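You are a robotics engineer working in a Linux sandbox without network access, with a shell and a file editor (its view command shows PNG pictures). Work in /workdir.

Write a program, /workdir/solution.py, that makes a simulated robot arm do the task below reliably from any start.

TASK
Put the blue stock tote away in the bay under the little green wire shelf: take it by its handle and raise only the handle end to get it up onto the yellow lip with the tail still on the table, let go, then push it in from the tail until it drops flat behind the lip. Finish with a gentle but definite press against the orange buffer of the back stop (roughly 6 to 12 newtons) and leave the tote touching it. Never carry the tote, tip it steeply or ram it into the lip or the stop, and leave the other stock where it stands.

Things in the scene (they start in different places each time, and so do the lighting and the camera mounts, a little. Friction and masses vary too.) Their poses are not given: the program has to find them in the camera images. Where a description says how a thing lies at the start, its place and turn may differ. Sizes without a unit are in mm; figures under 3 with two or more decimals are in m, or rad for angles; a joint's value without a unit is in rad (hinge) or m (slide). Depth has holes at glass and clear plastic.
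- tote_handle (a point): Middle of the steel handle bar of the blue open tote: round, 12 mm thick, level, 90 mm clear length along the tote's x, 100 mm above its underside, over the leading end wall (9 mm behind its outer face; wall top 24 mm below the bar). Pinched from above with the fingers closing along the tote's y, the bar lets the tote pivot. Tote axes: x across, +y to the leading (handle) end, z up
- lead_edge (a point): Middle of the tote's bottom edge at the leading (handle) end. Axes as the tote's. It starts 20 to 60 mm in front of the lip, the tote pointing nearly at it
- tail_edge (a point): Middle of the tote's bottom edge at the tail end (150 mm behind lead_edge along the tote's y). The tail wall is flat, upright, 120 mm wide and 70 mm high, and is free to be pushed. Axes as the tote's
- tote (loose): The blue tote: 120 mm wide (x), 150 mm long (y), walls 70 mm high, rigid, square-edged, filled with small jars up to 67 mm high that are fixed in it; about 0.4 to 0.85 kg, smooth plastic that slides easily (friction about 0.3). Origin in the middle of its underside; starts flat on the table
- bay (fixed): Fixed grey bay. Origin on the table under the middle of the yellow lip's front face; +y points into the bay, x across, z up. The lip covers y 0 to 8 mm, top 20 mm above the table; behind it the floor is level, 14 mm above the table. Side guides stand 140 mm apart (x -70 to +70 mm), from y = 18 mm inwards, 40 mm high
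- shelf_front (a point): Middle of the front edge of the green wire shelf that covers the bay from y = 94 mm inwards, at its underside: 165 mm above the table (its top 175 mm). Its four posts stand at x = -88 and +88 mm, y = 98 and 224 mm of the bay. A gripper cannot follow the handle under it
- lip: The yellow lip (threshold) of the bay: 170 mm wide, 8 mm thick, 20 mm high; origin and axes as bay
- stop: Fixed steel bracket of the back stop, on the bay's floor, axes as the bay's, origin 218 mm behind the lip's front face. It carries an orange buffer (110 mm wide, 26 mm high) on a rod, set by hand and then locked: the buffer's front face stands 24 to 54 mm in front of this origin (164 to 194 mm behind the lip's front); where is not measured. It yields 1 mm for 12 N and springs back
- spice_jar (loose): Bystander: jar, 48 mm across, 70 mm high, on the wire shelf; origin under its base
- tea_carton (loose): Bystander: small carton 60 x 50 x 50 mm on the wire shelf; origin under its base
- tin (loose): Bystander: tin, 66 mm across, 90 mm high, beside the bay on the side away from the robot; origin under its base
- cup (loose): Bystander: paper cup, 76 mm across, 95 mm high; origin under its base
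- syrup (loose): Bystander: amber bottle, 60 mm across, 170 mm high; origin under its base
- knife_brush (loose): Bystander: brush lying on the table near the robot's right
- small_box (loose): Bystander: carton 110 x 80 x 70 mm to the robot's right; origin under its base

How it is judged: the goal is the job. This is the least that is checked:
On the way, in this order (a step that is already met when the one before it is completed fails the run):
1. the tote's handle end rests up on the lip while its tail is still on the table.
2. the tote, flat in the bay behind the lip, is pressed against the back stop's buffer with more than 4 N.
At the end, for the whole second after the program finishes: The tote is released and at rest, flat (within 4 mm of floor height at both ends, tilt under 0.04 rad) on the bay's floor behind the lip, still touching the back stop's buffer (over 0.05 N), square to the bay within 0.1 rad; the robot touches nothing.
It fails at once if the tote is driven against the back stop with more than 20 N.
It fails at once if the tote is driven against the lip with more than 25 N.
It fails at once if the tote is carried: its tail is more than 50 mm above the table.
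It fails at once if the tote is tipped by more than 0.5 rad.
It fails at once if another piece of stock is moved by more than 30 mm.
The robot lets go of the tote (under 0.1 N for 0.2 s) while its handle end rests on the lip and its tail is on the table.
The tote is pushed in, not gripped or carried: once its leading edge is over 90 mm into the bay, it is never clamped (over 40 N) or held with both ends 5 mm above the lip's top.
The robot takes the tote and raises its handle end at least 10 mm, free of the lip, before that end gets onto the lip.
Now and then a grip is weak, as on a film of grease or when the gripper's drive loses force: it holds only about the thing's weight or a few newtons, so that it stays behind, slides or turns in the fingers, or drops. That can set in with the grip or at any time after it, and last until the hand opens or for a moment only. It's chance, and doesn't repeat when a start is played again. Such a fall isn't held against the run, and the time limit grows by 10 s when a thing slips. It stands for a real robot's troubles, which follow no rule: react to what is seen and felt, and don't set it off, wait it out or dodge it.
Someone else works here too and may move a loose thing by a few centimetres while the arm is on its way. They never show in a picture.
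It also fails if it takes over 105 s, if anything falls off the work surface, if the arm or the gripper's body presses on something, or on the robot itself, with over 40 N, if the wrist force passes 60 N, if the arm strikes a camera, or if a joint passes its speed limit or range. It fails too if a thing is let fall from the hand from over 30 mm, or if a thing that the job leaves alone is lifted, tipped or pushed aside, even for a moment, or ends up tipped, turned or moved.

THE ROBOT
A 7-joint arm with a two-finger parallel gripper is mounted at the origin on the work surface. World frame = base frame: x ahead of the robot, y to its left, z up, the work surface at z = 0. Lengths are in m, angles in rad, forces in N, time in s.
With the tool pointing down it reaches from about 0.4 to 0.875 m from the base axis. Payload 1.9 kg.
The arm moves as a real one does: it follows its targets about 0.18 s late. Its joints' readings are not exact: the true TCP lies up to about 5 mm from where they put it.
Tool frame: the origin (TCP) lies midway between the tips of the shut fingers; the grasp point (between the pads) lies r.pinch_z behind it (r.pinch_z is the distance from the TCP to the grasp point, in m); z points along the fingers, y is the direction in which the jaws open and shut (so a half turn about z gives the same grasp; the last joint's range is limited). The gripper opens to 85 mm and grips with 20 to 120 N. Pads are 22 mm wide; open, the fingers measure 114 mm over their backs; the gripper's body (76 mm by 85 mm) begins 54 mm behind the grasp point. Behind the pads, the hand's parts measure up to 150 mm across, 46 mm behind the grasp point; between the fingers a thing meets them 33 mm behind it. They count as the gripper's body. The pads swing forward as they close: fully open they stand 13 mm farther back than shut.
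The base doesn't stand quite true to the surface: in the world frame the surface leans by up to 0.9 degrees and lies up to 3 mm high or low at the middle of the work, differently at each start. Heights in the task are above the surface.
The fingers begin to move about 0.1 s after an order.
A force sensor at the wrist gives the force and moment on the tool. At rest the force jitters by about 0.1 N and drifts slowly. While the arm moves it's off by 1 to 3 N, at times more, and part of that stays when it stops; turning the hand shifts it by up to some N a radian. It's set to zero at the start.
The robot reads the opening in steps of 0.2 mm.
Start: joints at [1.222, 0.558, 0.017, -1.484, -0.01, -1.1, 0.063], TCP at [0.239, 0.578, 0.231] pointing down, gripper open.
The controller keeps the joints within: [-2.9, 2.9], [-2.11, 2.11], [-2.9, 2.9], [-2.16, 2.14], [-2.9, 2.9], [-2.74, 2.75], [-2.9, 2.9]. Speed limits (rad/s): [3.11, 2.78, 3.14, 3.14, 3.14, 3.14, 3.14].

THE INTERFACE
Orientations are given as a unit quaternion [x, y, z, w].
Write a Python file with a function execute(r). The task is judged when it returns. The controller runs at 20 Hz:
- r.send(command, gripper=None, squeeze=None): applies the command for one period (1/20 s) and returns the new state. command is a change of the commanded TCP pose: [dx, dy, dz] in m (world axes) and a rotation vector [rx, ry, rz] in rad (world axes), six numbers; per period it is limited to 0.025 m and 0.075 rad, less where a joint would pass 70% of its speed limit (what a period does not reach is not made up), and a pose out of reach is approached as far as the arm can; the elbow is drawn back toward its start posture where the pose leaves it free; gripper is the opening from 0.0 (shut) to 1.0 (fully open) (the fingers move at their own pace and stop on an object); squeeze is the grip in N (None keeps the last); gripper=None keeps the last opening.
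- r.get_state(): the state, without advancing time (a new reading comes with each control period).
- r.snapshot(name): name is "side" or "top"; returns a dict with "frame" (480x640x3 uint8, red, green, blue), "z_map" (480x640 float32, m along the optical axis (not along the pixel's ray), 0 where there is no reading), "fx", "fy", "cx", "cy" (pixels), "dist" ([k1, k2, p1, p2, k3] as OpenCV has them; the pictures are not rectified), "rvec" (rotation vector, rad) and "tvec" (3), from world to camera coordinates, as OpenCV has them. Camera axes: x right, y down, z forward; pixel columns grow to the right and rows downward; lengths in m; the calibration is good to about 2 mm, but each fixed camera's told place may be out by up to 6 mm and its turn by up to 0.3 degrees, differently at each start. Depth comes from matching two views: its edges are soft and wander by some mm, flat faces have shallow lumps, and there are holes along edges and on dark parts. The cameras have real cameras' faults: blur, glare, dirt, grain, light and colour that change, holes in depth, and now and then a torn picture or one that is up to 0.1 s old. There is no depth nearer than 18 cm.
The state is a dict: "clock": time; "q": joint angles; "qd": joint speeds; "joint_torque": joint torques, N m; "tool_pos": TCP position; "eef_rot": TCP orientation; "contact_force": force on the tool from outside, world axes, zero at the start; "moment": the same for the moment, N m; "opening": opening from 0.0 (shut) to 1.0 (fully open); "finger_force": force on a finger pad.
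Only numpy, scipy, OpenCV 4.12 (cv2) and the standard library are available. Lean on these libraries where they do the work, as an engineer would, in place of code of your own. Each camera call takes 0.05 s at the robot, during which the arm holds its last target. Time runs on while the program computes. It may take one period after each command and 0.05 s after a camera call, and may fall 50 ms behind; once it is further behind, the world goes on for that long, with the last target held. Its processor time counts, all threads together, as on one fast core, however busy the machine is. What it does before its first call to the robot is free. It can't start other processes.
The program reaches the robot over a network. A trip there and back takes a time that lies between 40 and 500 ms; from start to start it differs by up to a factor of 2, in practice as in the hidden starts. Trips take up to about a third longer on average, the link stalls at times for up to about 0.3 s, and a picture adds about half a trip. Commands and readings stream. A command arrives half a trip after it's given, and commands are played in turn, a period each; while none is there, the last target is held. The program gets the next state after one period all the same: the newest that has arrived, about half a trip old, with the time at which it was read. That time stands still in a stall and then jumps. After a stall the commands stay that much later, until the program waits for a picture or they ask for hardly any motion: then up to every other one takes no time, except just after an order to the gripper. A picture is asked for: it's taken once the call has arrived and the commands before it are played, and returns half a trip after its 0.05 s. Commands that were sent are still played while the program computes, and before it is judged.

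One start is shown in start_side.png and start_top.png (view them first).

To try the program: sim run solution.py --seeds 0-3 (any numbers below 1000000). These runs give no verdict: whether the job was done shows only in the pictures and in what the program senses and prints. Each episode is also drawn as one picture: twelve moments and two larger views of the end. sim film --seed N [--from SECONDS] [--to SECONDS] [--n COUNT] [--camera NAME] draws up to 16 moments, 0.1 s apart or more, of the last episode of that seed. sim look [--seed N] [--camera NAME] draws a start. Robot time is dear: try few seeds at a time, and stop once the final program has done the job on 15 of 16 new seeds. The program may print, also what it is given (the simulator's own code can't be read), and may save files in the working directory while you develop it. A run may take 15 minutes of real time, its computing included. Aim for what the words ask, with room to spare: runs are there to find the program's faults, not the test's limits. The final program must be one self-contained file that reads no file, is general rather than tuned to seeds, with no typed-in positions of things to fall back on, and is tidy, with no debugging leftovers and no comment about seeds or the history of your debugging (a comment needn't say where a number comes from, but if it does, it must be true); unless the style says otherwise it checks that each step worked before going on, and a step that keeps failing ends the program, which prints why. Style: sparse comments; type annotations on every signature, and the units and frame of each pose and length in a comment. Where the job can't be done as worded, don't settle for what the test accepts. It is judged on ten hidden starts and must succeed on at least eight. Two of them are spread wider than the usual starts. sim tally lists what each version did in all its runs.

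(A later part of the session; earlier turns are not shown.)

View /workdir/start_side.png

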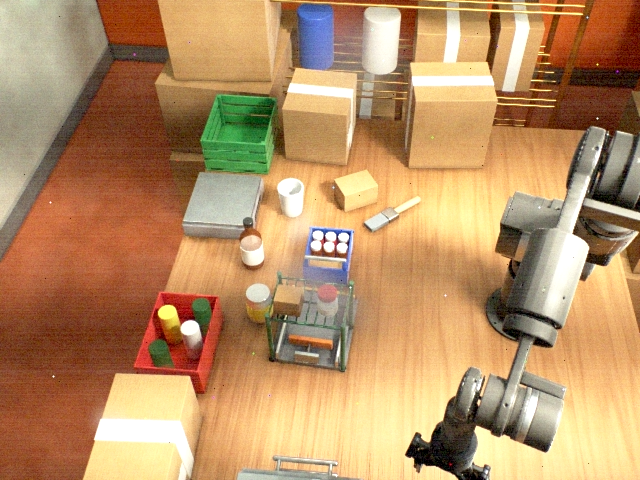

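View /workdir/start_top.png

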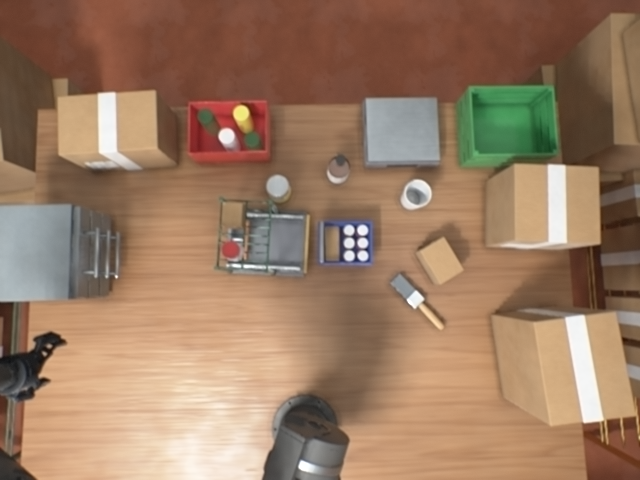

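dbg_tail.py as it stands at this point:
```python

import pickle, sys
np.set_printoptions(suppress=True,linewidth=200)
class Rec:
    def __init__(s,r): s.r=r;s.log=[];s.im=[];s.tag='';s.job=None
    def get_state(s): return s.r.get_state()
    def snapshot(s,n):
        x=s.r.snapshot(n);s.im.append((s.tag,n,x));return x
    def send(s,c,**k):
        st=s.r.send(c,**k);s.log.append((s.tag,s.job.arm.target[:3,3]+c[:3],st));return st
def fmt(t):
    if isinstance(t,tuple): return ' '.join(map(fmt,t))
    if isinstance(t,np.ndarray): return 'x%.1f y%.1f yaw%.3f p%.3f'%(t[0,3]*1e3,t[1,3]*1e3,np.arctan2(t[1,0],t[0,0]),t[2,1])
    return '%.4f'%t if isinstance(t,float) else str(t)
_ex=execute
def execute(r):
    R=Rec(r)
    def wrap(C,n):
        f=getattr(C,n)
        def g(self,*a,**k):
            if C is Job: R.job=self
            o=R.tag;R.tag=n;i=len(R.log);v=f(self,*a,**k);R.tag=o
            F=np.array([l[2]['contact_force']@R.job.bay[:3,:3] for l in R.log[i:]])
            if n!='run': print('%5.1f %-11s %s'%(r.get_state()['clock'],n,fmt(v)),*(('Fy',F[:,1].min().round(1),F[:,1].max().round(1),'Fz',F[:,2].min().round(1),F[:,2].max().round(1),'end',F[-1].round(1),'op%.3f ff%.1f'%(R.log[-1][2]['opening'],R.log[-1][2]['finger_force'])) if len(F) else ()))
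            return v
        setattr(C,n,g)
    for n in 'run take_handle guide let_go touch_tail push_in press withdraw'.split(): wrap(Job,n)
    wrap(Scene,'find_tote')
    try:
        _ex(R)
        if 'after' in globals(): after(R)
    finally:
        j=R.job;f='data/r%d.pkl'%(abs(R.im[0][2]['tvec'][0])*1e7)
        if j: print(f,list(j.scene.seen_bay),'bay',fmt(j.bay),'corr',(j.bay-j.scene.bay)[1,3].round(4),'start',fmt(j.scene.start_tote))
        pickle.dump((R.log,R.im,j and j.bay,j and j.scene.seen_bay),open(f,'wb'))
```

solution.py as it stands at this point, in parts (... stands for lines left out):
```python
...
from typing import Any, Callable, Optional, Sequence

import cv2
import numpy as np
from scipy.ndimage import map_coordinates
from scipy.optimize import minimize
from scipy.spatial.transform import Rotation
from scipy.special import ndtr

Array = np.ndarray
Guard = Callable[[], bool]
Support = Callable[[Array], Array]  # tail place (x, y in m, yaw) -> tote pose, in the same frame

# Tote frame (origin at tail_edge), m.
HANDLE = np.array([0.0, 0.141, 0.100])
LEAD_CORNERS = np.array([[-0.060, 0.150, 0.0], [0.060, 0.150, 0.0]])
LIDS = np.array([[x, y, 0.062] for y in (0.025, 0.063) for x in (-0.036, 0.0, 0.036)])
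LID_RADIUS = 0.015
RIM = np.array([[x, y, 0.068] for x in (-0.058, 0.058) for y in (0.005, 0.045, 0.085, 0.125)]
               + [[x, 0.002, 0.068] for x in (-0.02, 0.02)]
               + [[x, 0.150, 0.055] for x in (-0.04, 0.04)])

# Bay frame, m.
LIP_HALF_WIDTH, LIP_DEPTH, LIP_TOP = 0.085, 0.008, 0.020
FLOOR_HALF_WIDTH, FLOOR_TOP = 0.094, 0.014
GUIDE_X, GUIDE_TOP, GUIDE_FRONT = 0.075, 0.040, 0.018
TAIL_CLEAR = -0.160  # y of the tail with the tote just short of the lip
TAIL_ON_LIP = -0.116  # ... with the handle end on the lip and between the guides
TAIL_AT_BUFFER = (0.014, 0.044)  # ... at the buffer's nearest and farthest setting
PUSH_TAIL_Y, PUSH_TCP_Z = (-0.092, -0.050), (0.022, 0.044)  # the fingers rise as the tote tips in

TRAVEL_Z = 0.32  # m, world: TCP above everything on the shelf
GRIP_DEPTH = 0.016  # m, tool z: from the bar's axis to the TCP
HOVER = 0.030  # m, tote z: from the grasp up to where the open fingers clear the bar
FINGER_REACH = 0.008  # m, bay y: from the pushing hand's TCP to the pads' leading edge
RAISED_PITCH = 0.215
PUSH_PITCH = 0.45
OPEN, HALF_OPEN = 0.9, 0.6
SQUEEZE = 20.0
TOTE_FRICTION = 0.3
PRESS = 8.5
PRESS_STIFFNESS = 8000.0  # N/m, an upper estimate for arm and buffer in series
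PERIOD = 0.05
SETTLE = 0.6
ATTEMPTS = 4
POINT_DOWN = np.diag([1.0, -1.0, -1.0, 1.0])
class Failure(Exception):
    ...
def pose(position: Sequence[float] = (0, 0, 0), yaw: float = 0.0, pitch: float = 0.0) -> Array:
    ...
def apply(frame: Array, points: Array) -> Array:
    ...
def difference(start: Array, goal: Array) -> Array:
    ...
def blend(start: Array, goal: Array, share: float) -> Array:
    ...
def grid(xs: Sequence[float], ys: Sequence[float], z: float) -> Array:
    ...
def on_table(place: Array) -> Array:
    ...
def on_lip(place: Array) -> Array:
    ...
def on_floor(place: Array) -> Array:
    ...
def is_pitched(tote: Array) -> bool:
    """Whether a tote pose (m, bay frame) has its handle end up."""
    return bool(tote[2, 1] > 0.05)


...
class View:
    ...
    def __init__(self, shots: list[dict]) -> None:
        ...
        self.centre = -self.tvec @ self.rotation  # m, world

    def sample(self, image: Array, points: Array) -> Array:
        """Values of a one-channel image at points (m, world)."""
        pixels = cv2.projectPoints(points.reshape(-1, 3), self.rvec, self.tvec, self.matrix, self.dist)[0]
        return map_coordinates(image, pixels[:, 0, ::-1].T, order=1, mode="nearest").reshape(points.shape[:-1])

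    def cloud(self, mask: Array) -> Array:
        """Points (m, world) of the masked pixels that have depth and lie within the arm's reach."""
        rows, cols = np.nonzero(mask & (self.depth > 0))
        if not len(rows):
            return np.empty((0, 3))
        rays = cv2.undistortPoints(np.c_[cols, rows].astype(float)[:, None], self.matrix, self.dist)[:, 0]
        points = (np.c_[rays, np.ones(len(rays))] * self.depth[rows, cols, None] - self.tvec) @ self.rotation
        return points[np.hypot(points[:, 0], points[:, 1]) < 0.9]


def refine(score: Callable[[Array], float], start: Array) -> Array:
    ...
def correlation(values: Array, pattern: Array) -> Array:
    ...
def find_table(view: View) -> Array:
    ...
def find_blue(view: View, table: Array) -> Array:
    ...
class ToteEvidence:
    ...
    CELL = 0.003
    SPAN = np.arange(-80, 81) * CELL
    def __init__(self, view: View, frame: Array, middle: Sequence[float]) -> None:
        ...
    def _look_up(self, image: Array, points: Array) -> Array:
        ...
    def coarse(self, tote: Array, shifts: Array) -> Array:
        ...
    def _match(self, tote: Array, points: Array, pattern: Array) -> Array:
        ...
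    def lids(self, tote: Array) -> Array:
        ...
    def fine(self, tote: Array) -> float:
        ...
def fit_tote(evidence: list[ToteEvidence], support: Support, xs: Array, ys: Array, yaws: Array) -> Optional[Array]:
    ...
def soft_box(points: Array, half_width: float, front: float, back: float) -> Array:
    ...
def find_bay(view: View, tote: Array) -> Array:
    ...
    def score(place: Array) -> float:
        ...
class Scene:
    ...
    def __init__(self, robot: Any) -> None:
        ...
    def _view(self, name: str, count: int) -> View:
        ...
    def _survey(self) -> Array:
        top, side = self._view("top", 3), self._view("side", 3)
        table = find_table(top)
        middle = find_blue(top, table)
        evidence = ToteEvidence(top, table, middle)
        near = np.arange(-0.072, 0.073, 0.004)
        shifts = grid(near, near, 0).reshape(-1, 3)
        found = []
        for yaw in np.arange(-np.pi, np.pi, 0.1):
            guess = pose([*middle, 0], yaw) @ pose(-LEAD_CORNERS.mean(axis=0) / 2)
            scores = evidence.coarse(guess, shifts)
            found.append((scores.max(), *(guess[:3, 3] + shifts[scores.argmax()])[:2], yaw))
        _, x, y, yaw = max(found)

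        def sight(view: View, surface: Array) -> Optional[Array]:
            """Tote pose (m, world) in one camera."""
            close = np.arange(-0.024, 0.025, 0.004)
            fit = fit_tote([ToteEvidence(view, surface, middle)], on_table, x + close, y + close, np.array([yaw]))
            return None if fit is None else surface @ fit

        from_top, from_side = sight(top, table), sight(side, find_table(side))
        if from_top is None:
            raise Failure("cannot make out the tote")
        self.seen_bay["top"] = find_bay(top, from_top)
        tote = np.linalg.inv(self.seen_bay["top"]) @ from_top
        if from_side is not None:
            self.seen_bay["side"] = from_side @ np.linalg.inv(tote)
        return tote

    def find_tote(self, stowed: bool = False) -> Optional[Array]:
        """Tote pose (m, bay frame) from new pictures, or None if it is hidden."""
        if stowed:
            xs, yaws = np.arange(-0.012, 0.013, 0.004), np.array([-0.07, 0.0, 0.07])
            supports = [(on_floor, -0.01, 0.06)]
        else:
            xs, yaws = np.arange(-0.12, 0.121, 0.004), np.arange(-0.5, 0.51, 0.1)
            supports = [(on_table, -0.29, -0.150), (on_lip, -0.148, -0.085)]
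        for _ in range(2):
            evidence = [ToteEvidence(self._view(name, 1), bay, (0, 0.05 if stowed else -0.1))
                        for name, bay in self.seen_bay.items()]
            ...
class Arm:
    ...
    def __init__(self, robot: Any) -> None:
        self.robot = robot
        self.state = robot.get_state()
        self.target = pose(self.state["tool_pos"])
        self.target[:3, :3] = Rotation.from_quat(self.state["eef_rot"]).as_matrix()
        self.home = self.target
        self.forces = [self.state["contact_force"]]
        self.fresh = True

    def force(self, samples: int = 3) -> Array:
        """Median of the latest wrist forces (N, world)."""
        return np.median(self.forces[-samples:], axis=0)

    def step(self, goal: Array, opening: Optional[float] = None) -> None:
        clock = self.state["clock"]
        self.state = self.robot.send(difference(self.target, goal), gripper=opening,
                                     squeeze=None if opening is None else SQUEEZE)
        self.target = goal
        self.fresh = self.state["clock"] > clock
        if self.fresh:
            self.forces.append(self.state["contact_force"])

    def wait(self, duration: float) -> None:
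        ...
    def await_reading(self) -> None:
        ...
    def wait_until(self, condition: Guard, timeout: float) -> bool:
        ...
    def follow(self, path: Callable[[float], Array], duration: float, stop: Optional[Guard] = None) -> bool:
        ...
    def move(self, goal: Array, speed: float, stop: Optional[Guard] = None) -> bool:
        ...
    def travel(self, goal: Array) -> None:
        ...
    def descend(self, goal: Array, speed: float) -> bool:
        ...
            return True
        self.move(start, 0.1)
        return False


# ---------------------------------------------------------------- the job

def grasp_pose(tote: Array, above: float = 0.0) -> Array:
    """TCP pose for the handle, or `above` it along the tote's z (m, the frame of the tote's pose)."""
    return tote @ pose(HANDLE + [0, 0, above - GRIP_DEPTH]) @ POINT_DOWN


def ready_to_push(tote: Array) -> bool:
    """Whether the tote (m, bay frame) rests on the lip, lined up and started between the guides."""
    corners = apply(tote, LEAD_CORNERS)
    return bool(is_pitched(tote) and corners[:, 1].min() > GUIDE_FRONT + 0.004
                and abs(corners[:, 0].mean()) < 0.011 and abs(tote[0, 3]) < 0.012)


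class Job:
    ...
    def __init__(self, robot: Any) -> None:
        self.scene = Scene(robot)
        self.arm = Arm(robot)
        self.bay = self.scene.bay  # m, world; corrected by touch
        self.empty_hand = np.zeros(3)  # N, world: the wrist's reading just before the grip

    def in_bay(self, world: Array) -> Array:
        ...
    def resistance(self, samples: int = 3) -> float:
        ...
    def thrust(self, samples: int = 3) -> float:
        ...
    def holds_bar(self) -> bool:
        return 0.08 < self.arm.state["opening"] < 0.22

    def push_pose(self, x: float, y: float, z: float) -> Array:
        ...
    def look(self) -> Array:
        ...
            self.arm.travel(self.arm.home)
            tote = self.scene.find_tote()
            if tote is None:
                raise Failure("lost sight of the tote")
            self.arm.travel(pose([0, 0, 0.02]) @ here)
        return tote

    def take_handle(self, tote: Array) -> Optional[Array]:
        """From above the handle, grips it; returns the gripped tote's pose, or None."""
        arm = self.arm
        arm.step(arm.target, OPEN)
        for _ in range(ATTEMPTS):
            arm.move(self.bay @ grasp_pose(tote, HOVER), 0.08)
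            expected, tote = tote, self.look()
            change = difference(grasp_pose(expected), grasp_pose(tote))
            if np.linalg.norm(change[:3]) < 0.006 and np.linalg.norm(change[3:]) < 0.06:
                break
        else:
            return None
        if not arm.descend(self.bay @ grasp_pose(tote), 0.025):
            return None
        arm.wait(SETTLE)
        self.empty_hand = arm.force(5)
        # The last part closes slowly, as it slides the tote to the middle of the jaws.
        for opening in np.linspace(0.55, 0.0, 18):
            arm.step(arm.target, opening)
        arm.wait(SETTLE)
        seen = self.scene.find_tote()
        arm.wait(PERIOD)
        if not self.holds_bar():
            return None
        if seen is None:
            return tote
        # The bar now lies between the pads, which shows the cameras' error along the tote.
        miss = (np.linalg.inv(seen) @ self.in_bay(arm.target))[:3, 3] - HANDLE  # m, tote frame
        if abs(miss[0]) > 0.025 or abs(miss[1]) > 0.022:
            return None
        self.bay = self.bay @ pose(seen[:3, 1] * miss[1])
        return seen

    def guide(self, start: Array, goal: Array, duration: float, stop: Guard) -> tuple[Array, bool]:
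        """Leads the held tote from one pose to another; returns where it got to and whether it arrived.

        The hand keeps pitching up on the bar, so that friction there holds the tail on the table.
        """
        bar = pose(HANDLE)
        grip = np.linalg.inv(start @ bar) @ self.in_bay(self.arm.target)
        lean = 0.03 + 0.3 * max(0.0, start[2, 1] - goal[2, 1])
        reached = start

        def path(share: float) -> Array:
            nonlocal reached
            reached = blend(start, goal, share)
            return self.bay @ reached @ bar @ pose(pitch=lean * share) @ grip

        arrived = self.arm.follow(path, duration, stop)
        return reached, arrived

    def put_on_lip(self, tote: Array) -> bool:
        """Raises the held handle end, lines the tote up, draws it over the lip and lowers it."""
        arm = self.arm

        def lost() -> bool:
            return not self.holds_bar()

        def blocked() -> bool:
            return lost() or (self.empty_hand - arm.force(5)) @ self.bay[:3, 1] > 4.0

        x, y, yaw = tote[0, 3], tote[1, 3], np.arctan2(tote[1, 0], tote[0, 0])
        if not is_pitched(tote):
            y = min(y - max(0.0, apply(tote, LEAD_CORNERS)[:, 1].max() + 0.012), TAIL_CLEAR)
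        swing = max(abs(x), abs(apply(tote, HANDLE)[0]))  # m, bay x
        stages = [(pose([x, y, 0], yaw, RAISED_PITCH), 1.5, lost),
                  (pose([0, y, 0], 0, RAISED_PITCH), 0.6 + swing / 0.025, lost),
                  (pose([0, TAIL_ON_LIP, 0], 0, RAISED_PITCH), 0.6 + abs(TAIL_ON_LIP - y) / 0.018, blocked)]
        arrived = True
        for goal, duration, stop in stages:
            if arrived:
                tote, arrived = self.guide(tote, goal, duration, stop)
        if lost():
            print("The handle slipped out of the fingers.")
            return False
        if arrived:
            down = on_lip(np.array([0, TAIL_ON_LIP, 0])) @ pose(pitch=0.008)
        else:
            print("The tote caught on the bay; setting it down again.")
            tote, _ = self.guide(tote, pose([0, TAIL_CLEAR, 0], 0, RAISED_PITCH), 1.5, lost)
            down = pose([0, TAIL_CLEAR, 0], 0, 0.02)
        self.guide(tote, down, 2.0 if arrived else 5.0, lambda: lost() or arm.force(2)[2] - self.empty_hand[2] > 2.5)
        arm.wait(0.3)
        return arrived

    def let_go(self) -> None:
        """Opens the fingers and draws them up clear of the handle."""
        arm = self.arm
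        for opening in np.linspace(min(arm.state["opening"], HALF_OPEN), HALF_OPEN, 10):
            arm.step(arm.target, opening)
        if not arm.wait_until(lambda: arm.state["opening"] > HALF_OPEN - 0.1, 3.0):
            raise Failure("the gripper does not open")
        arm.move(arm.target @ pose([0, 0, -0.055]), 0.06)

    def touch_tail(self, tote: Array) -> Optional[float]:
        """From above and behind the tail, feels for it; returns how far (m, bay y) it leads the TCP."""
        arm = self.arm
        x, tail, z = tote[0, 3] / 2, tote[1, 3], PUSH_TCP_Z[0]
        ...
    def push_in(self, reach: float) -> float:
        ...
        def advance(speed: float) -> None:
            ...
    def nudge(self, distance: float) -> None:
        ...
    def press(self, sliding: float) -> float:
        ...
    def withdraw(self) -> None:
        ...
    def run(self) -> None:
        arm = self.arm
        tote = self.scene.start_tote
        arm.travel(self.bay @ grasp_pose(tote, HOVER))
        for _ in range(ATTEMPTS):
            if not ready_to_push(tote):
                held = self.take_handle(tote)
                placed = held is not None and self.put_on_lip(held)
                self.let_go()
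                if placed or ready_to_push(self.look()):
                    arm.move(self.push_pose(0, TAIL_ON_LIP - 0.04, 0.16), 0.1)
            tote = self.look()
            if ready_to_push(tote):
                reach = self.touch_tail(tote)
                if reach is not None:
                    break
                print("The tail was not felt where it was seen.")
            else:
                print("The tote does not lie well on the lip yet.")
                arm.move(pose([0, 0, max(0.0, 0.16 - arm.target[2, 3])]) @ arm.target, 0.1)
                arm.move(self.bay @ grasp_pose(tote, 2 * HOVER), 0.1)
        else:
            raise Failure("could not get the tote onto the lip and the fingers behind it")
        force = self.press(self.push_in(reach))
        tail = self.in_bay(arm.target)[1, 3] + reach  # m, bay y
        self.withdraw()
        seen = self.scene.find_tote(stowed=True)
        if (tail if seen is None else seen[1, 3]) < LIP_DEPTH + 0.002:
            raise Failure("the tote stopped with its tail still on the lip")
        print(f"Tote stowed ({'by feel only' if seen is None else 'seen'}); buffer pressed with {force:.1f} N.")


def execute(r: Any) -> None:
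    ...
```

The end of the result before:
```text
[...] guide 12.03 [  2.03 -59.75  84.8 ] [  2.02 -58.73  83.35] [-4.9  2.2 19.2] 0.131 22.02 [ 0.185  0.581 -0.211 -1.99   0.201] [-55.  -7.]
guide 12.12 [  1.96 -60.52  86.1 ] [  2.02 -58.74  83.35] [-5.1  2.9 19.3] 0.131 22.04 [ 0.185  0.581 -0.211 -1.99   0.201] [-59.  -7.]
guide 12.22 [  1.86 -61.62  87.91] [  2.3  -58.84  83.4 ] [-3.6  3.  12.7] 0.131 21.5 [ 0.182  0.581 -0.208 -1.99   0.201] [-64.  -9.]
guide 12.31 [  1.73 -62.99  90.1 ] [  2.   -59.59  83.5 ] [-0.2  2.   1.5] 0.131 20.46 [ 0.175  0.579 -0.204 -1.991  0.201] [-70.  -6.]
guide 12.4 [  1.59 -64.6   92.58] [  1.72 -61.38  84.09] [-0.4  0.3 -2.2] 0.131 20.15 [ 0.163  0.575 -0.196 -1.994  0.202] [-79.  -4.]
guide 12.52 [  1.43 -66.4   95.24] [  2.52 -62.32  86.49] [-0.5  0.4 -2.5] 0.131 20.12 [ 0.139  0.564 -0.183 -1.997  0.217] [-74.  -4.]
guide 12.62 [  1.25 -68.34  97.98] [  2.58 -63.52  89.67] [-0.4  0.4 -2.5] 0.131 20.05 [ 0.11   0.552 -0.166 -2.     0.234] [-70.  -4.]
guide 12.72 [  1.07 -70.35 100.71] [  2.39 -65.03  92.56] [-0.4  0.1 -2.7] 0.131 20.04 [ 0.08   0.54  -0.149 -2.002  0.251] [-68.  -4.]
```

```bash
cd /workdir; python3 - <<'E'
s=open('solution.py').read()
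def rep(a,b):
    global s
    assert s.count(a)==1,a
    s=s.replace(a,b)
def between(a,b,new):
    global s
    i=s.index(a);j=s.index(b,i);s=s[:i]+new+s[j:]
rep('''for x in (-0.04, 0.04)])
''','''for x in (-0.04, 0.04)])
# Lines up the leading wall and over the bar, on both sides of the fingers.
FRONT_LINES = np.array([[[side * x, np.interp(z, (0.07, 0.1), (0.150, 0.141)), z]
                         for z in np.arange(0.046, 0.110, 0.002)]
                        for side in (-1, 1) for x in (0.026, 0.032, 0.038, 0.044)])
''')
rep('''    def cloud(''','''    def front_profile(self, tote: Array) -> Array:
        """Normalised whiteness and blueness along the front lines of a tote (m, world)."""
        values = np.array([self.sample(image, apply(tote, FRONT_LINES)) for image in (self.white, self.blue)])
        values -= values.mean(axis=-1, keepdims=True)
        return values / (np.linalg.norm(values, axis=-1, keepdims=True) + 1e-6)

    def cloud(''')
rep('''own error
''','''own error
        self.front: Optional[Array] = None  # how the tote's leading end looks from the side camera
''')
rep('''from_side @ np.linalg.inv(tote)
        return tote
''','''from_side @ np.linalg.inv(tote)
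            self.front = side.front_profile(from_side)
        return tote

    def sag(self, tote: Array) -> Optional[float]:
        """How far (m, tote z) the handle end hangs below a tote pose (m, bay frame); None if unclear."""
        if self.front is None:
            return None
        view, expected = self._view("side", 1), self.seen_bay["side"] @ tote
        match, sag = max((np.median(np.sum(view.front_profile(expected @ pose([0, 0, -drop])) * self.front, axis=-1)),
                          drop) for drop in np.arange(-0.005, 0.020, 0.0005))
        print('match',round(match,2))#DBG
        return float(sag) if match > 0.7 else None
''')
rep('''before the grip
''','''before the grip
        self.bar_opening = 0.0  # the opening read with the bar between the pads
''')
rep('''return 0.08 < self.arm.state["opening"] < 0.22''','''return self.arm.state["opening"] > self.bar_opening - 0.012 and self.arm.state["finger_force"] > 0.2''')
between("        if not arm.descend(self.bay @ grasp_pose(tote), 0.025)","    def guide(",'''        lift = self.close_on_bar(tote)
        if lift is None:
            return None
        seen = self.scene.find_tote()
        if seen is not None:
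            # The bar now lies between the pads, which shows the cameras' error along the tote.
            miss = (np.linalg.inv(seen) @ self.in_bay(arm.target))[:3, 3] - HANDLE  # m, tote frame
            if abs(miss[0]) > 0.025 or abs(miss[1]) > 0.022:
                return None
            self.bay = self.bay @ pose([*seen[:2, 1] * miss[1], 0])
            tote = seen
        return tote @ pose(pitch=lift / HANDLE[1])

''')
rep("    def take_handle(",'''    def close_on_bar(self, tote: Array) -> Optional[float]:
        """Pinches the bar; returns how far (m, world z) that has lifted it, or None if it is not held.

        The fingers close with the hand already rising: a hand that starts upwards from rest
        dips first, and would press the tote into the table.
        """
        arm = self.arm
        heights = np.linspace(-0.007, 0.003, 35)  # m, tote z, from the grasp
        if not arm.descend(self.bay @ grasp_pose(tote, heights[0]), 0.028):
            return None
        arm.wait(0.3)
        self.empty_hand, first = arm.force(5), len(arm.readings)
        for height in heights:
            arm.step(self.bay @ grasp_pose(tote, height), np.interp(height, (heights[0], 0.001), (OPEN, 0.0)))
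        arm.wait(SETTLE)
        arm.wait_until(lambda: arm.state["opening"] < 0.17, 1.0)
        arm.wait(0.15)
        self.bar_opening = arm.state["opening"]
        if not 0.1 < self.bar_opening < 0.17:
            return None
        # With little travel left, the fingertips cannot wedge a slipping bar downwards.
        arm.step(arm.target, self.bar_opening - 0.025)
        pinched = next(state for state in arm.readings[first:] if state["opening"] < self.bar_opening + 0.005)
        return float(arm.target[2, 3] - pinched["tool_pos"][2])

    def take_handle(''')
rep('self.forces = [self.state["contact_force"]]','self.readings = [self.state]')
rep('np.median(self.forces[-samples:], axis=0)','np.median([state["contact_force"] for state in self.readings[-samples:]], axis=0)')
rep('self.forces.append(self.state["contact_force"])','self.readings.append(self.state)')
between("    def put_on_lip(","    def let_go(",'''    def put_on_lip(self, tote: Array) -> bool:
        """Raises the held handle end, lines the tote up and draws it over the lip, ready to let go."""
        arm = self.arm

        def lost() -> bool:
            return not self.holds_bar()

        def landed() -> bool:
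            return arm.force(2)[2] - self.empty_hand[2] > 4.0

        def hindered() -> bool:
            return lost() or landed() or (self.empty_hand - arm.force(5)) @ self.bay[:3, 1] > 4.0

        x, y, yaw = tote[0, 3], tote[1, 3], np.arctan2(tote[1, 0], tote[0, 0])
        support = on_lip if y > -LEAD_CORNERS[0, 1] and is_pitched(tote) else on_table
        if support is on_table:
            y = min(y - max(0.0, apply(tote, LEAD_CORNERS)[:, 1].max() + 0.012), TAIL_CLEAR)
        swing = max(abs(x), abs(apply(tote, HANDLE)[0]))  # m, bay x
        lined_up, over_lip = pose([0, y, 0], 0, RAISED_PITCH), pose([0, TAIL_ON_LIP, 0], 0, RAISED_PITCH)

        tote, going = self.guide(tote, pose([x, y, 0], yaw, RAISED_PITCH), 1.5, lost)
        if going:
            tote, going = self.guide(tote, lined_up, 0.6 + swing / 0.025, lost)
        sag = 0.0
        if going:
            arm.wait(0.3)
            sag = self.scene.sag(tote) or 0.0
            going = sag < 0.004
        if going:
            tote, going = self.guide(tote, over_lip, 0.6 + abs(TAIL_ON_LIP - y) / 0.018, hindered)
        if going:
            self.guide(tote, on_lip(over_lip[:3, 3]) @ pose(pitch=(RELEASE_GAP + max(sag, 0.0)) / HANDLE[1]), 1.0, landed)
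            arm.wait(0.2)
            return True
        print("The handle slipped." if lost() or sag >= 0.004 else "The tote caught on the bay.")
        if not lost() and not landed():
            tote, _ = self.guide(tote, lined_up, 0.2 + abs(tote[1, 3] - y) / 0.04, lost)
            rest = support(np.array([0, y, 0]))
            self.guide(tote, rest @ pose(pitch=(RELEASE_GAP + max(sag, 0.01)) / HANDLE[1]), 1.5, landed)
        return False

''')
rep("FINGER_REACH = ","RELEASE_GAP = 0.0025  # m, tote z: left for the bar to slide, so the stiff arm never bears on the lip\nFINGER_REACH = ")
rep("import ndtr","import ndtr")
rep("bool(tote[2, 1] > 0.05)","bool(tote[2, 1] > 0.1)")
rep('''                if placed or ready_to_push(self.look()):
''','''                if placed or ready_to_push(self.look()):
''')
open('solution.py','w').write(s)
E
sed -i "s/    wrap(Scene,'find_tote')/&;wrap(Scene,'sag')/" dbg_tail.py
cat solution.py dbg_tail.py > dbg.py; sim run dbg.py --seeds 11,12,4,7
```

```text
seed 11: stopped at 100.83 s: the program stopped with an error, or used up its computing time (100.83 s, 3.1 s of it while the program computed)
  peaks (forces smoothed over 0.04 s; joint_speed as a share of its limit): {'wrist_N': 10.18, 'joint_speed': 0.39}
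  printed:
    Traceback (most recent call last):
      File "/workdir/dbg.py", line 783, in execute
        pickle.dump((R.log,R.im,j and j.bay,j and j.scene.seen_bay),open(f,'wb'))
        ~~~~~~~~~~~^^^^^^^^^^^^^^^^^^^^^^^^^^^^^^^^^^^^^^^^^^^^^^^^^^^^^^^^^^^^^^
    OSError: [Errno 27] File too large
      7.8 find_tote   x-16.6 y-172.7 yaw-0.087 p0.000
     12.8 find_tote   x-15.5 y-179.9 yaw-0.070 p0.000
     12.8 take_handle x-15.5 y-179.9 yaw-0.070 p0.025 Fy -0.7 6.6 Fz -5.3 0.7 end [-0.6 -0.3 -5.2] op0.129 ff21.5
     14.4 guide       x-15.5 y-179.9 yaw-0.070 p0.213 True Fy -0.7 1.5 Fz -5.3 -3.7 end [-0.4 -0.7 -4.9] op0.129 ff21.4
     15.7 guide       x0.0 y-179.9 yaw-0.000 p0.213 True Fy -1.1 1.2 Fz -4.9 -2.7 end [-1.1  0.3 -3.5] op0.129 ff21.9
    match 0.91
     16.4 sag         0.0050
    The handle slipped.
     16.6 guide       x0.0 y-179.9 yaw-0.000 p0.213 True Fy -1.0 -0.8 Fz -3.9 -3.8 end [-1.1 -0.8 -3.9] op0.129 ff21.7
     18.2 guide       x0.0 y-179.9 yaw-0.000 p0.089 True Fy -1.8 2.3 Fz -4.0 0.2 end [-1.5 -1.  -3.2] op0.129 ff21.8
     20.0 let_go      None Fy -1.0 0.5 Fz -3.2 0.3 end [-0.5  0.2 -0. ] op0.601 ff0.0
     20.9 find_tote   x-1.0 y-181.1 yaw-0.007 p0.000
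     21.7 find_tote   x-1.6 y-181.1 yaw-0.021 p0.000
    The tote does not lie well on the lip yet.
     23.9 find_tote   x-1.6 y-181.2 yaw-0.021 p0.000
     29.1 find_tote   x0.7 y-181.1 yaw-0.013 p0.000
     29.1 take_handle x0.7 y-181.1 yaw-0.013 p0.031 Fy -1.1 1.2 Fz -5.4 0.9 end [-1.  -0.1 -4.9] op0.129 ff21.4
     30.6 guide       x0.7 y-181.1 yaw-0.013 p0.213 True Fy -0.5 1.7 Fz -5.9 -4.0 end [ 0.2  0.1 -5. ] op0.129 ff21.4
     31.3 guide       x0.0 y-181.1 yaw0.000 p0.213 True Fy -0.6 -0.1 Fz -4.8 -4.2 end [-0.  -0.4 -4.2] op0.129 ff21.4
    match 0.93
     32.0 sag         0.0045
    The handle slipped.
     32.2 guide       x0.0 y-181.1 yaw0.000 p0.213 True Fy -0.9 1.9 Fz -4.0 -0.9 end [-0.4  1.5 -1. ] op0.129 ff21.6
     33.8 guide       x0.0 y-181.1 yaw0.000 p0.089 True Fy -1.8 1.9 Fz -4.6 -0.2 end [-2.  -0.6 -2.8] op0.129 ff21.9
     35.5 let_go      None Fy -0.7 0.8 Fz -2.6 0.4 end [-0.9  0.   0.3] op0.601 ff0.0
     36.5 find_tote   x-1.8 y-182.0 yaw-0.016 p0.000
     37.4 find_tote   x-1.8 y-182.1 yaw-0.016 p0.000
    The tote does not lie well on the lip yet.
     39.6 find_tote   x-2.0 y-181.9 yaw-0.017 p0.000
     44.6 find_tote   x0.8 y-182.0 yaw-0.004 p0.000
     44.6 take_handle x0.8 y-182.0 yaw-0.004 p0.030 Fy -0.8 3.6 Fz -5.3 0.9 end [-1.2 -0.3 -4.9] op0.129 ff21.4
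     46.2 guide       x0.8 y-182.0 yaw-0.004 p0.213 True Fy -0.9 1.4 Fz -5.7 -3.7 end [ 0.3 -0.3 -4.2] op0.129 ff21.4
     46.9 guide       x0.0 y-182.0 yaw0.000 p0.213 True Fy -0.6 -0.2 Fz -4.6 -4.1 end [-0.2 -0.4 -4.2] op0.129 ff21.4
    match 0.94
     47.6 sag         0.0045
    The handle slipped.
     47.9 guide       x0.0 y-182.0 yaw-0.000 p0.213 True Fy -1.0 1.9 Fz -4.1 -1.2 end [-0.2  1.9 -1.2] op0.129 ff21.6
     49.4 guide       x0.0 y-182.0 yaw-0.000 p0.089 True Fy -2.0 1.5 Fz -3.8 -0.2 end [-2.  -0.6 -2.3] op0.129 ff21.9
     51.1 let_go      None Fy -0.6 6.6 Fz -3.3 0.5 end [-0.5 -0.1  0. ] op0.601 ff0.0
     52.0 find_tote   x-2.1 y-182.9 yaw-0.021 p0.000
     52.8 find_tote   x-2.0 y-182.9 yaw-0.021 p0.000
    The tote does not lie well on the lip yet.
     55.3 find_tote   x-2.1 y-182.7 yaw-0.022 p0.000
     60.3 find_tote   x0.5 y-182.8 yaw-0.011 p0.000
     60.3 take_handle x0.5 y-182.8 yaw-0.011 p0.030 Fy -0.8 0.9 Fz -5.0 1.0 end [-1.2  0.  -4.8] op0.129 ff21.4
     61.9 guide       x0.5 y-182.8 yaw-0.011 p0.213 True Fy -0.9 1.4 Fz -5.4 -3.7 end [ 0.3  0.3 -3.9] op0.129 ff21.4
     62.5 guide       x0.0 y-182.8 yaw-0.000 p0.213 True Fy -0.5 0.0 Fz -4.3 -3.9 end [-0.2 -0.2 -4.1] op0.129 ff21.4
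    match 0.96
     63.2 sag         0.0040
     67.5 guide       x0.0 y-116.0 yaw-0.000 p0.213 True Fy -1.7 2.1 Fz -4.1 -0.8 end [-0.8 -1.4 -3.5] op0.129 ff21.4
     68.6 guide       x0.0 y-116.0 yaw-0.000 p0.215 True Fy -1.9 1.9 Fz -3.5 0.3 end [-1.1  1.7 -0.2] op0.129 ff21.8
     70.5 let_go      None Fy -0.8 1.3 Fz -0.7 0.4 end [-1.1  0.1  0.1] op0.601 ff0.0
     73.8 find_tote   x1.2 y-115.4 yaw0.005 p0.171
     79.0 touch_tail  0.0088 Fy -3.2 -0.2 Fz -1.0 0.9 end [-0.4 -3.2  0.4] op0.601 ff1.3
     94.2 push_in     2.6806 Fy -5.3 -0.4 Fz -2.3 1.6 end [-1.8 -5.3 -1.6] op0.601 ff2.4
     95.9 press       8.0579 Fy -10.2 -3.9 Fz -2.6 -0.4 end [ -2.8 -10.2  -2. ] op0.601 ff4.8
    100.0 withdraw    None Fy -10.5 -0.1 Fz -2.7 0.3 end [-0.1 -0.9 -0. ] op0.601 ff0.0
    100.7 find_tote   x0.6 y19.6 yaw0.011 p0.000
    Tote stowed (seen); buffer pressed with 8.1 N.
    data/r206990.pkl ['top', 'side'] bay x503.1 y169.4 yaw-0.229 p-0.005 corr 0.0067 start x-16.8 y-172.8 yaw-0.094 p0.000
seed 12: ran (71.63 s, 0.73 s of it while the program computed)
  peaks (forces smoothed over 0.04 s; joint_speed as a share of its limit): {'wrist_N': 11.39, 'joint_speed': 0.37}
  printed:
      7.5 find_tote   x-9.4 y-200.6 yaw-0.082 p0.000
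     12.4 find_tote   x-7.3 y-200.1 yaw-0.078 p0.000
     12.4 take_handle x-7.3 y-200.1 yaw-0.078 p0.030 Fy -0.4 1.0 Fz -3.5 0.6 end [-0.6  0.5 -3.3] op0.129 ff21.6
     13.9 guide       x-7.3 y-200.1 yaw-0.078 p0.213 True Fy -0.2 1.2 Fz -4.1 -2.1 end [ 0.   0.6 -2.3] op0.129 ff21.6
     14.8 guide       x0.0 y-200.1 yaw0.000 p0.213 True Fy -0.1 0.7 Fz -2.9 -1.5 end [-0.6  0.5 -1.5] op0.129 ff21.8
    match 0.95
     15.4 sag         0.0020
     20.7 guide       x0.0 y-116.0 yaw0.000 p0.213 True Fy -0.7 0.1 Fz -2.4 -0.9 end [-0.2 -0.4 -1.2] op0.129 ff21.7
     21.7 guide       x0.0 y-116.0 yaw0.000 p0.201 True Fy -0.6 1.8 Fz -1.6 1.2 end [-1.   1.3  0.8] op0.129 ff21.9
     23.6 let_go      None Fy 0.1 1.4 Fz -0.0 0.8 end [-0.1  0.4  0.1] op0.601 ff0.0
     26.7 find_tote   x1.9 y-114.9 yaw0.001 p0.171
     32.2 touch_tail  0.0087 Fy -1.9 0.6 Fz -0.5 1.1 end [-0.1 -1.9  0.7] op0.601 ff0.7
     59.3 push_in     1.1660 Fy -3.8 0.2 Fz -1.4 1.2 end [-1.3 -3.8  1. ] op0.601 ff1.9
     65.0 press       7.5858 Fy -10.3 -4.1 Fz 1.1 5.3 end [ -1.9 -10.2   4.7] op0.601 ff5.1
     69.6 withdraw    None Fy -10.2 0.4 Fz -0.3 4.8 end [-0.3  0.2  0.3] op0.601 ff0.0
     70.2 find_tote   x0.1 y35.9 yaw0.000 p0.000
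    Tote stowed (seen); buffer pressed with 7.6 N.
    data/r464979.pkl ['top', 'side'] bay x480.0 y37.1 yaw-0.167 p-0.004 corr -0.0007 start x-9.7 y-200.6 yaw-0.087 p-0.000
seed 4: ran (73.82 s, 0.88 s of it while the program computed)
  peaks (forces smoothed over 0.04 s; joint_speed as a share of its limit): {'wrist_N': 12.84, 'joint_speed': 0.35}
  printed:
      8.1 find_tote   x-1.9 y-195.0 yaw-0.081 p0.000
     13.1 find_tote   x-1.3 y-198.3 yaw-0.066 p0.000
     13.1 take_handle x-1.3 y-198.3 yaw-0.066 p0.017 Fy 0.5 1.9 Fz -4.4 0.6 end [ 0.   1.  -4.2] op0.131 ff21.4
     14.6 guide       x-1.3 y-198.3 yaw-0.066 p0.213 True Fy 0.5 1.8 Fz -4.7 -2.8 end [ 0.6  0.9 -2.8] op0.131 ff21.6
     15.5 guide       x0.0 y-198.3 yaw-0.000 p0.213 True Fy 0.2 1.3 Fz -4.0 -2.3 end [ 0.1  0.8 -2.3] op0.131 ff21.6
    match 0.87
     16.1 sag         -0.0015
     21.3 guide       x0.0 y-116.0 yaw0.000 p0.213 True Fy -0.7 2.5 Fz -3.5 -0.4 end [-0.  -0.2 -2.5] op0.131 ff21.5
     22.4 guide       x0.0 y-116.0 yaw0.000 p0.187 True Fy -0.2 2.9 Fz -2.7 0.8 end [ 0.1  0.3 -2.6] op0.131 ff21.5
     24.2 let_go      None Fy 0.3 2.7 Fz -0.5 0.7 end [-0.1  1.   0.1] op0.601 ff0.0
     27.4 find_tote   x-0.3 y-115.1 yaw-0.014 p0.171
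     32.6 touch_tail  0.0082 Fy -1.4 0.4 Fz -0.7 0.9 end [ 0.1 -1.4 -0.1] op0.601 ff0.6
     60.3 push_in     2.0713 Fy -3.9 -0.2 Fz -2.0 1.0 end [-0.6 -3.9 -2. ] op0.601 ff1.8
     66.8 press       9.6563 Fy -12.5 -4.1 Fz -2.0 2.4 end [ -2.9 -12.5   2.4] op0.601 ff6.1
     71.8 withdraw    None Fy -12.6 0.4 Fz -0.7 2.5 end [-0.2 -0.2  0.1] op0.601 ff0.0
     72.3 find_tote   x0.9 y38.2 yaw0.004 p0.000
    Tote stowed (seen); buffer pressed with 9.7 N.
    data/r317468.pkl ['top', 'side'] bay x540.0 y-5.3 yaw-0.209 p-0.003 corr 0.0031 start x-1.9 y-194.8 yaw-0.081 p0.000
seed 7: ran (60.19 s, 0.84 s of it while the program computed)
  peaks (forces smoothed over 0.04 s; joint_speed as a share of its limit): {'wrist_N': 12.07, 'joint_speed': 0.36}
  printed:
      7.7 find_tote   x-0.6 y-174.7 yaw0.076 p0.000
     12.7 find_tote   x2.0 y-174.4 yaw0.074 p0.000
     12.7 take_handle x2.0 y-174.4 yaw0.074 p0.031 Fy -1.2 3.3 Fz -3.9 0.6 end [-0.  -0.9 -3.8] op0.129 ff21.5
     14.2 guide       x2.0 y-174.4 yaw0.074 p0.213 True Fy -1.5 0.2 Fz -4.3 -2.7 end [ 0.2 -0.6 -2.7] op0.129 ff21.6
     15.2 guide       x0.0 y-174.4 yaw-0.000 p0.213 True Fy -1.3 -0.4 Fz -3.7 -2.7 end [ 0.1 -1.2 -3.5] op0.129 ff21.5
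    match 0.9
     15.8 sag         0.0040
     19.6 guide       x0.0 y-116.0 yaw-0.000 p0.213 True Fy -1.9 0.3 Fz -2.9 -0.6 end [-0.3 -1.6 -2. ] op0.129 ff21.6
     20.7 guide       x0.0 y-116.0 yaw-0.000 p0.215 True Fy -1.9 1.0 Fz -1.9 1.8 end [-1.   0.6  1.1] op0.129 ff22.0
     22.5 let_go      None Fy -1.7 1.2 Fz -0.1 1.8 end [-0.  -1.   0.3] op0.601 ff0.0
     25.8 find_tote   x0.7 y-115.7 yaw0.017 p0.170
     31.1 touch_tail  0.0077 Fy -2.1 0.4 Fz -0.4 1.6 end [-0.2 -2.1  0.8] op0.601 ff0.9
     50.2 push_in     1.7718 Fy -4.2 -0.1 Fz -1.1 1.4 end [-0.6 -4.2  1.1] op0.601 ff1.9
     53.5 press       7.6335 Fy -10.9 -4.3 Fz 1.0 5.4 end [ -2.6 -10.9   5.1] op0.601 ff5.3
     58.0 withdraw    None Fy -11.0 0.2 Fz -0.2 5.3 end [-0.1 -0.3  0. ] op0.601 ff0.0
     58.8 find_tote   x0.1 y25.6 yaw0.011 p0.000
    Tote stowed (seen); buffer pressed with 7.6 N.
    data/r366849.pkl ['top', 'side'] bay x469.1 y54.0 yaw-0.136 p0.012 corr -0.0002 start x-0.4 y-174.3 yaw0.085 p-0.000
seed 4 drawn, picture: /workdir/pics/film_24_4.png
seed 7 drawn, picture: /workdir/pics/film_24_7.png
seed 11 drawn, picture: /workdir/pics/film_24_11.png
seed 12 drawn, picture: /workdir/pics/film_24_12.png
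4 run
```

```bash
cd /workdir; python3 - <<'E'
s=open('solution.py').read()
def rep(a,b):
    global s
    assert s.count(a)==1,a
    s=s.replace(a,b)
def between(a,b,new):
    global s
    i=s.index(a);j=s.index(b,i);s=s[:i]+new+s[j:]
rep("        print('match',round(match,2))#DBG\n","")
between("def grasp_pose(","def ready_to_push",'''def grasp_pose(tote: Array, above: float, lean: float = APPROACH_LEAN) -> Array:
    """TCP pose `above` the grasp along the tote's z, pitched about the bar (m, the tote pose's frame)."""
    return tote @ pose(HANDLE + [0, 0, above], pitch=lean) @ pose([0, 0, -GRIP_DEPTH]) @ POINT_DOWN


''')
rep("RAISED_PITCH = 0.215\n","APPROACH_LEAN = -0.07\nRAISED_PITCH = 0.215\n")
rep("RELEASE_GAP = 0.0025 ","MAX_SAG = 0.010  # m, tote z: a bar that has slid farther in the fingers is gripped anew\nRELEASE_GAP = 0.003 ")
between("        The fingers close with","        arm.wait(SETTLE)\n        arm.wait_until",'''        The fingers close with the hand already rising and pitching about the tail: a hand that
        starts upwards from rest dips first, and would press the tote into the table.
        """
        arm = self.arm
        low, high = self.bay @ grasp_pose(tote, -0.007), self.bay @ grasp_pose(tote, 0.003, 0.035)  # m, world
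        if not arm.descend(low, 0.028):
            return None
        arm.wait(0.3)
        self.empty_hand, first = arm.force(5), len(arm.readings)
        for share in np.linspace(0, 1, 35):
            arm.step(blend(low, high, share), np.interp(share, (0, 0.8), (OPEN, 0)))
''')
rep("on_lip if y > -LEAD_CORNERS[0, 1] and is_pitched(tote)","on_lip if is_pitched(tote)")
between("        sag = 0.0\n","    def let_go",'''        sag = 0.0  # m, tote z
        if going:
            arm.wait(0.3)
            sag = max(self.scene.sag(tote) or 0.0, 0.0)
            tote, going = lifted(tote, -sag), sag < MAX_SAG
        if going and sag > 0.004:
            tote, going = self.guide(tote, lined_up, 0.7, lost)
        if going:
            tote, going = self.guide(tote, over_lip, 0.6 + abs(TAIL_ON_LIP - y) / 0.018, hindered)
        if going:
            self.guide(tote, lifted(SET_DOWN, RELEASE_GAP), 1.0, landed)
            arm.wait(0.2)
            return True
        print("The handle slipped." if lost() or sag >= MAX_SAG else "The tote caught on the bay.")
        if not lost() and not landed():
            back = pose(lined_up[:3, 3] - tote[:3, 3]) @ tote
            tote, _ = self.guide(tote, back, 0.3 + abs(tote[1, 3] - y) / 0.04, lost)
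            unseen_sag = 0.0 if sag >= MAX_SAG else MAX_SAG
            self.guide(tote, lifted(support(np.array([0, y, 0])), RELEASE_GAP + unseen_sag), 1.5, landed)
        return False

''')
rep('''def ready_to_push(''','''def lifted(tote: Array, height: float) -> Array:
    """A tote pose (m, bay frame) pitched about its tail until the handle is higher by height (m)."""
    return tote @ pose(pitch=height / HANDLE[1])


def ready_to_push(''')
rep("return tote @ pose(pitch=lift / HANDLE[1])","return lifted(tote, lift)")
rep("the job\n\n","the job\n\nSET_DOWN = on_lip(np.array([0, TAIL_ON_LIP, 0]))  # m, bay frame: the tote's pose when it is let go\n\n\n")
between("    def run(","        force = self.press",'''    def get_behind_tote(self) -> float:
        """Gets the tote onto the lip and the fingers onto its tail; returns the reach (m, bay y)."""
        arm, tote = self.arm, self.scene.start_tote
        arm.travel(self.bay @ grasp_pose(tote, HOVER))
        clear = self.push_pose(0, TAIL_ON_LIP - 0.04, 0.16)  # m, world: above and behind the tote
        for _ in range(ATTEMPTS):
            if not ready_to_push(tote):
                held = self.take_handle(tote)
                if held is None:
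                    print("The grip missed the handle.")
                placed = held is not None and self.put_on_lip(held)
                self.let_go()
                tote = SET_DOWN if placed else self.look()
                if not ready_to_push(tote):
                    continue
            arm.move(clear, 0.1)
            tote = self.look()
            if not ready_to_push(tote):
                print("The tote does not lie well on the lip.")
                arm.move(self.bay @ grasp_pose(tote, 2 * HOVER), 0.1)
                continue
            reach = self.touch_tail(tote)
            if reach is not None:
                return reach
            print("The tail was not felt where it was seen.")
        raise Failure("could not get the tote onto the lip and the fingers behind it")

    def run(self) -> None:
        reach = self.get_behind_tote()
''')
rep("tail = self.in_bay(arm.target)[1, 3] + reach","tail = self.in_bay(self.arm.target)[1, 3] + reach")
open('solution.py','w').write(s)
E
sed -i "s/s.im.append((s.tag,n,x))/s.im.append((s.tag,n,x if len(s.im)<6 else dict(x,z_map=None)))/; s/R.log,R.im,j and/R.log,R.im[:24],j and/" dbg_tail.py
cat solution.py dbg_tail.py > dbg.py
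# injected faults: stale start pose, hidden tote, drop during the drag
cat dbg.py - > inj1.py <<'E'
_i=Job.__init__
def i2(s,r): _i(s,r); s.scene.start_tote=pose([.025,-.025,0],.0)@s.scene.start_tote
Job.__init__=i2
_send=Rec.send
def send(s,c,**k):
    if s.tag=='guide' and not hasattr(s,'done') and s.job.in_bay(s.job.arm.target)[1,3]>-.012:
        s.done=1;k['gripper']=.2;print('INJECT drop')
    return _send(s,c,**k)
Rec.send=send
E
# injected faults: tote hidden once; unseen 14 mm sag so the edge meets the lip
cat dbg.py - > inj2.py <<'E'
_f=Scene.find_tote
def f2(s,*a,**k):
    if not hasattr(s,'d'): s.d=1;return None
    return _f(s,*a,**k)
Scene.find_tote=f2
_p=Job.put_on_lip
def p2(s,t):
    global RAISED_PITCH
    RAISED_PITCH=.215 if hasattr(s,'d') else .10;s.d=1
    return _p(s,t)
Job.put_on_lip=p2
E
sim run inj1.py --seeds 16; sim run inj2.py --seeds 12; sim run dbg.py --seeds 11
```

```text
seed 16: stopped at 8.55 s: the program stopped with an error, or used up its computing time (8.55 s, 0.43 s of it while the program computed)
  peaks (forces smoothed over 0.04 s; joint_speed as a share of its limit): {'wrist_N': 1.32, 'joint_speed': 0.19}
  printed:
    Traceback (most recent call last):
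      File "/workdir/inj1.py", line 796, in execute
        _ex(R)
        ~~~^^^
      File "/workdir/inj1.py", line 764, in execute
        Job(r).run()
        ~~~~~~~~~~^^
      File "/workdir/inj1.py", line 788, in g
        o=R.tag;R.tag=n;i=len(R.log);v=f(self,*a,**k);R.tag=o
                                       ~^^^^^^^^^^^^^
      File "/workdir/inj1.py", line 752, in run
        reach = self.get_behind_tote()
      File "/workdir/inj1.py", line 731, in get_behind_tote
        held = self.take_handle(tote)
      File "/workdir/inj1.py", line 788, in g
        o=R.tag;R.tag=n;i=len(R.log);v=f(self,*a,**k);R.tag=o
                                       ~^^^^^^^^^^^^^
      File "/workdir/inj1.py", line 552, in take_handle
        change = difference(grasp_pose(expected), grasp_pose(tote))
                            ~~~~~~~~~~^^^^^^^^^^
    TypeError: grasp_pose() missing 1 required positional argument: 'above'
      8.5 find_tote   x9.1 y-209.0 yaw0.077 p0.000
    data/r159972.pkl ['top', 'side'] bay x517.1 y-49.8 yaw-0.073 p-0.008 corr 0.0 start x34.2 y-233.7 yaw0.082 p-0.000
seed 16 drawn, picture: /workdir/pics/film_25_16.png
1 run
seed 12: stopped at 16.81 s: the program stopped with an error, or used up its computing time (16.81 s, 0.45 s of it while the program computed)
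  peaks (forces smoothed over 0.04 s; joint_speed as a share of its limit): {'wrist_N': 1.79, 'joint_speed': 0.24}
  printed:
    Traceback (most recent call last):
      File "/workdir/inj2.py", line 796, in execute
        _ex(R)
        ~~~^^^
      File "/workdir/inj2.py", line 764, in execute
        Job(r).run()
        ~~~~~~~~~~^^
      File "/workdir/inj2.py", line 788, in g
        o=R.tag;R.tag=n;i=len(R.log);v=f(self,*a,**k);R.tag=o
                                       ~^^^^^^^^^^^^^
      File "/workdir/inj2.py", line 752, in run
        reach = self.get_behind_tote()
      File "/workdir/inj2.py", line 731, in get_behind_tote
        held = self.take_handle(tote)
      File "/workdir/inj2.py", line 788, in g
        o=R.tag;R.tag=n;i=len(R.log);v=f(self,*a,**k);R.tag=o
                                       ~^^^^^^^^^^^^^
      File "/workdir/inj2.py", line 552, in take_handle
        change = difference(grasp_pose(expected), grasp_pose(tote))
                            ~~~~~~~~~~^^^^^^^^^^
    TypeError: grasp_pose() missing 1 required positional argument: 'above'
      6.8 find_tote   None
     12.1 find_tote   x-9.7 y-200.6 yaw-0.086 p0.000
    data/r464979.pkl ['top', 'side'] bay x480.2 y37.8 yaw-0.167 p-0.004 corr 0.0 start x-9.7 y-200.6 yaw-0.087 p-0.000
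seed 12 drawn, picture: /workdir/pics/film_26_12.png
1 run
seed 11: stopped at 7.92 s: the program stopped with an error, or used up its computing time (7.92 s, 0.46 s of it while the program computed)
  peaks (forces smoothed over 0.04 s; joint_speed as a share of its limit): {'wrist_N': 1.74, 'joint_speed': 0.18}
  printed:
    Traceback (most recent call last):
      File "/workdir/dbg.py", line 796, in execute
        _ex(R)
        ~~~^^^
      File "/workdir/dbg.py", line 764, in execute
        Job(r).run()
        ~~~~~~~~~~^^
      File "/workdir/dbg.py", line 788, in g
        o=R.tag;R.tag=n;i=len(R.log);v=f(self,*a,**k);R.tag=o
                                       ~^^^^^^^^^^^^^
      File "/workdir/dbg.py", line 752, in run
        reach = self.get_behind_tote()
      File "/workdir/dbg.py", line 731, in get_behind_tote
        held = self.take_handle(tote)
      File "/workdir/dbg.py", line 788, in g
        o=R.tag;R.tag=n;i=len(R.log);v=f(self,*a,**k);R.tag=o
                                       ~^^^^^^^^^^^^^
      File "/workdir/dbg.py", line 552, in take_handle
        change = difference(grasp_pose(expected), grasp_pose(tote))
                            ~~~~~~~~~~^^^^^^^^^^
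    TypeError: grasp_pose() missing 1 required positional argument: 'above'
      7.8 find_tote   x-16.7 y-172.7 yaw-0.090 p0.000
    data/r206990.pkl ['top', 'side'] bay x501.0 y162.7 yaw-0.229 p-0.005 corr 0.0 start x-16.8 y-172.8 yaw-0.094 p0.000
seed 11 drawn, picture: /workdir/pics/film_27_11.png
1 run
```

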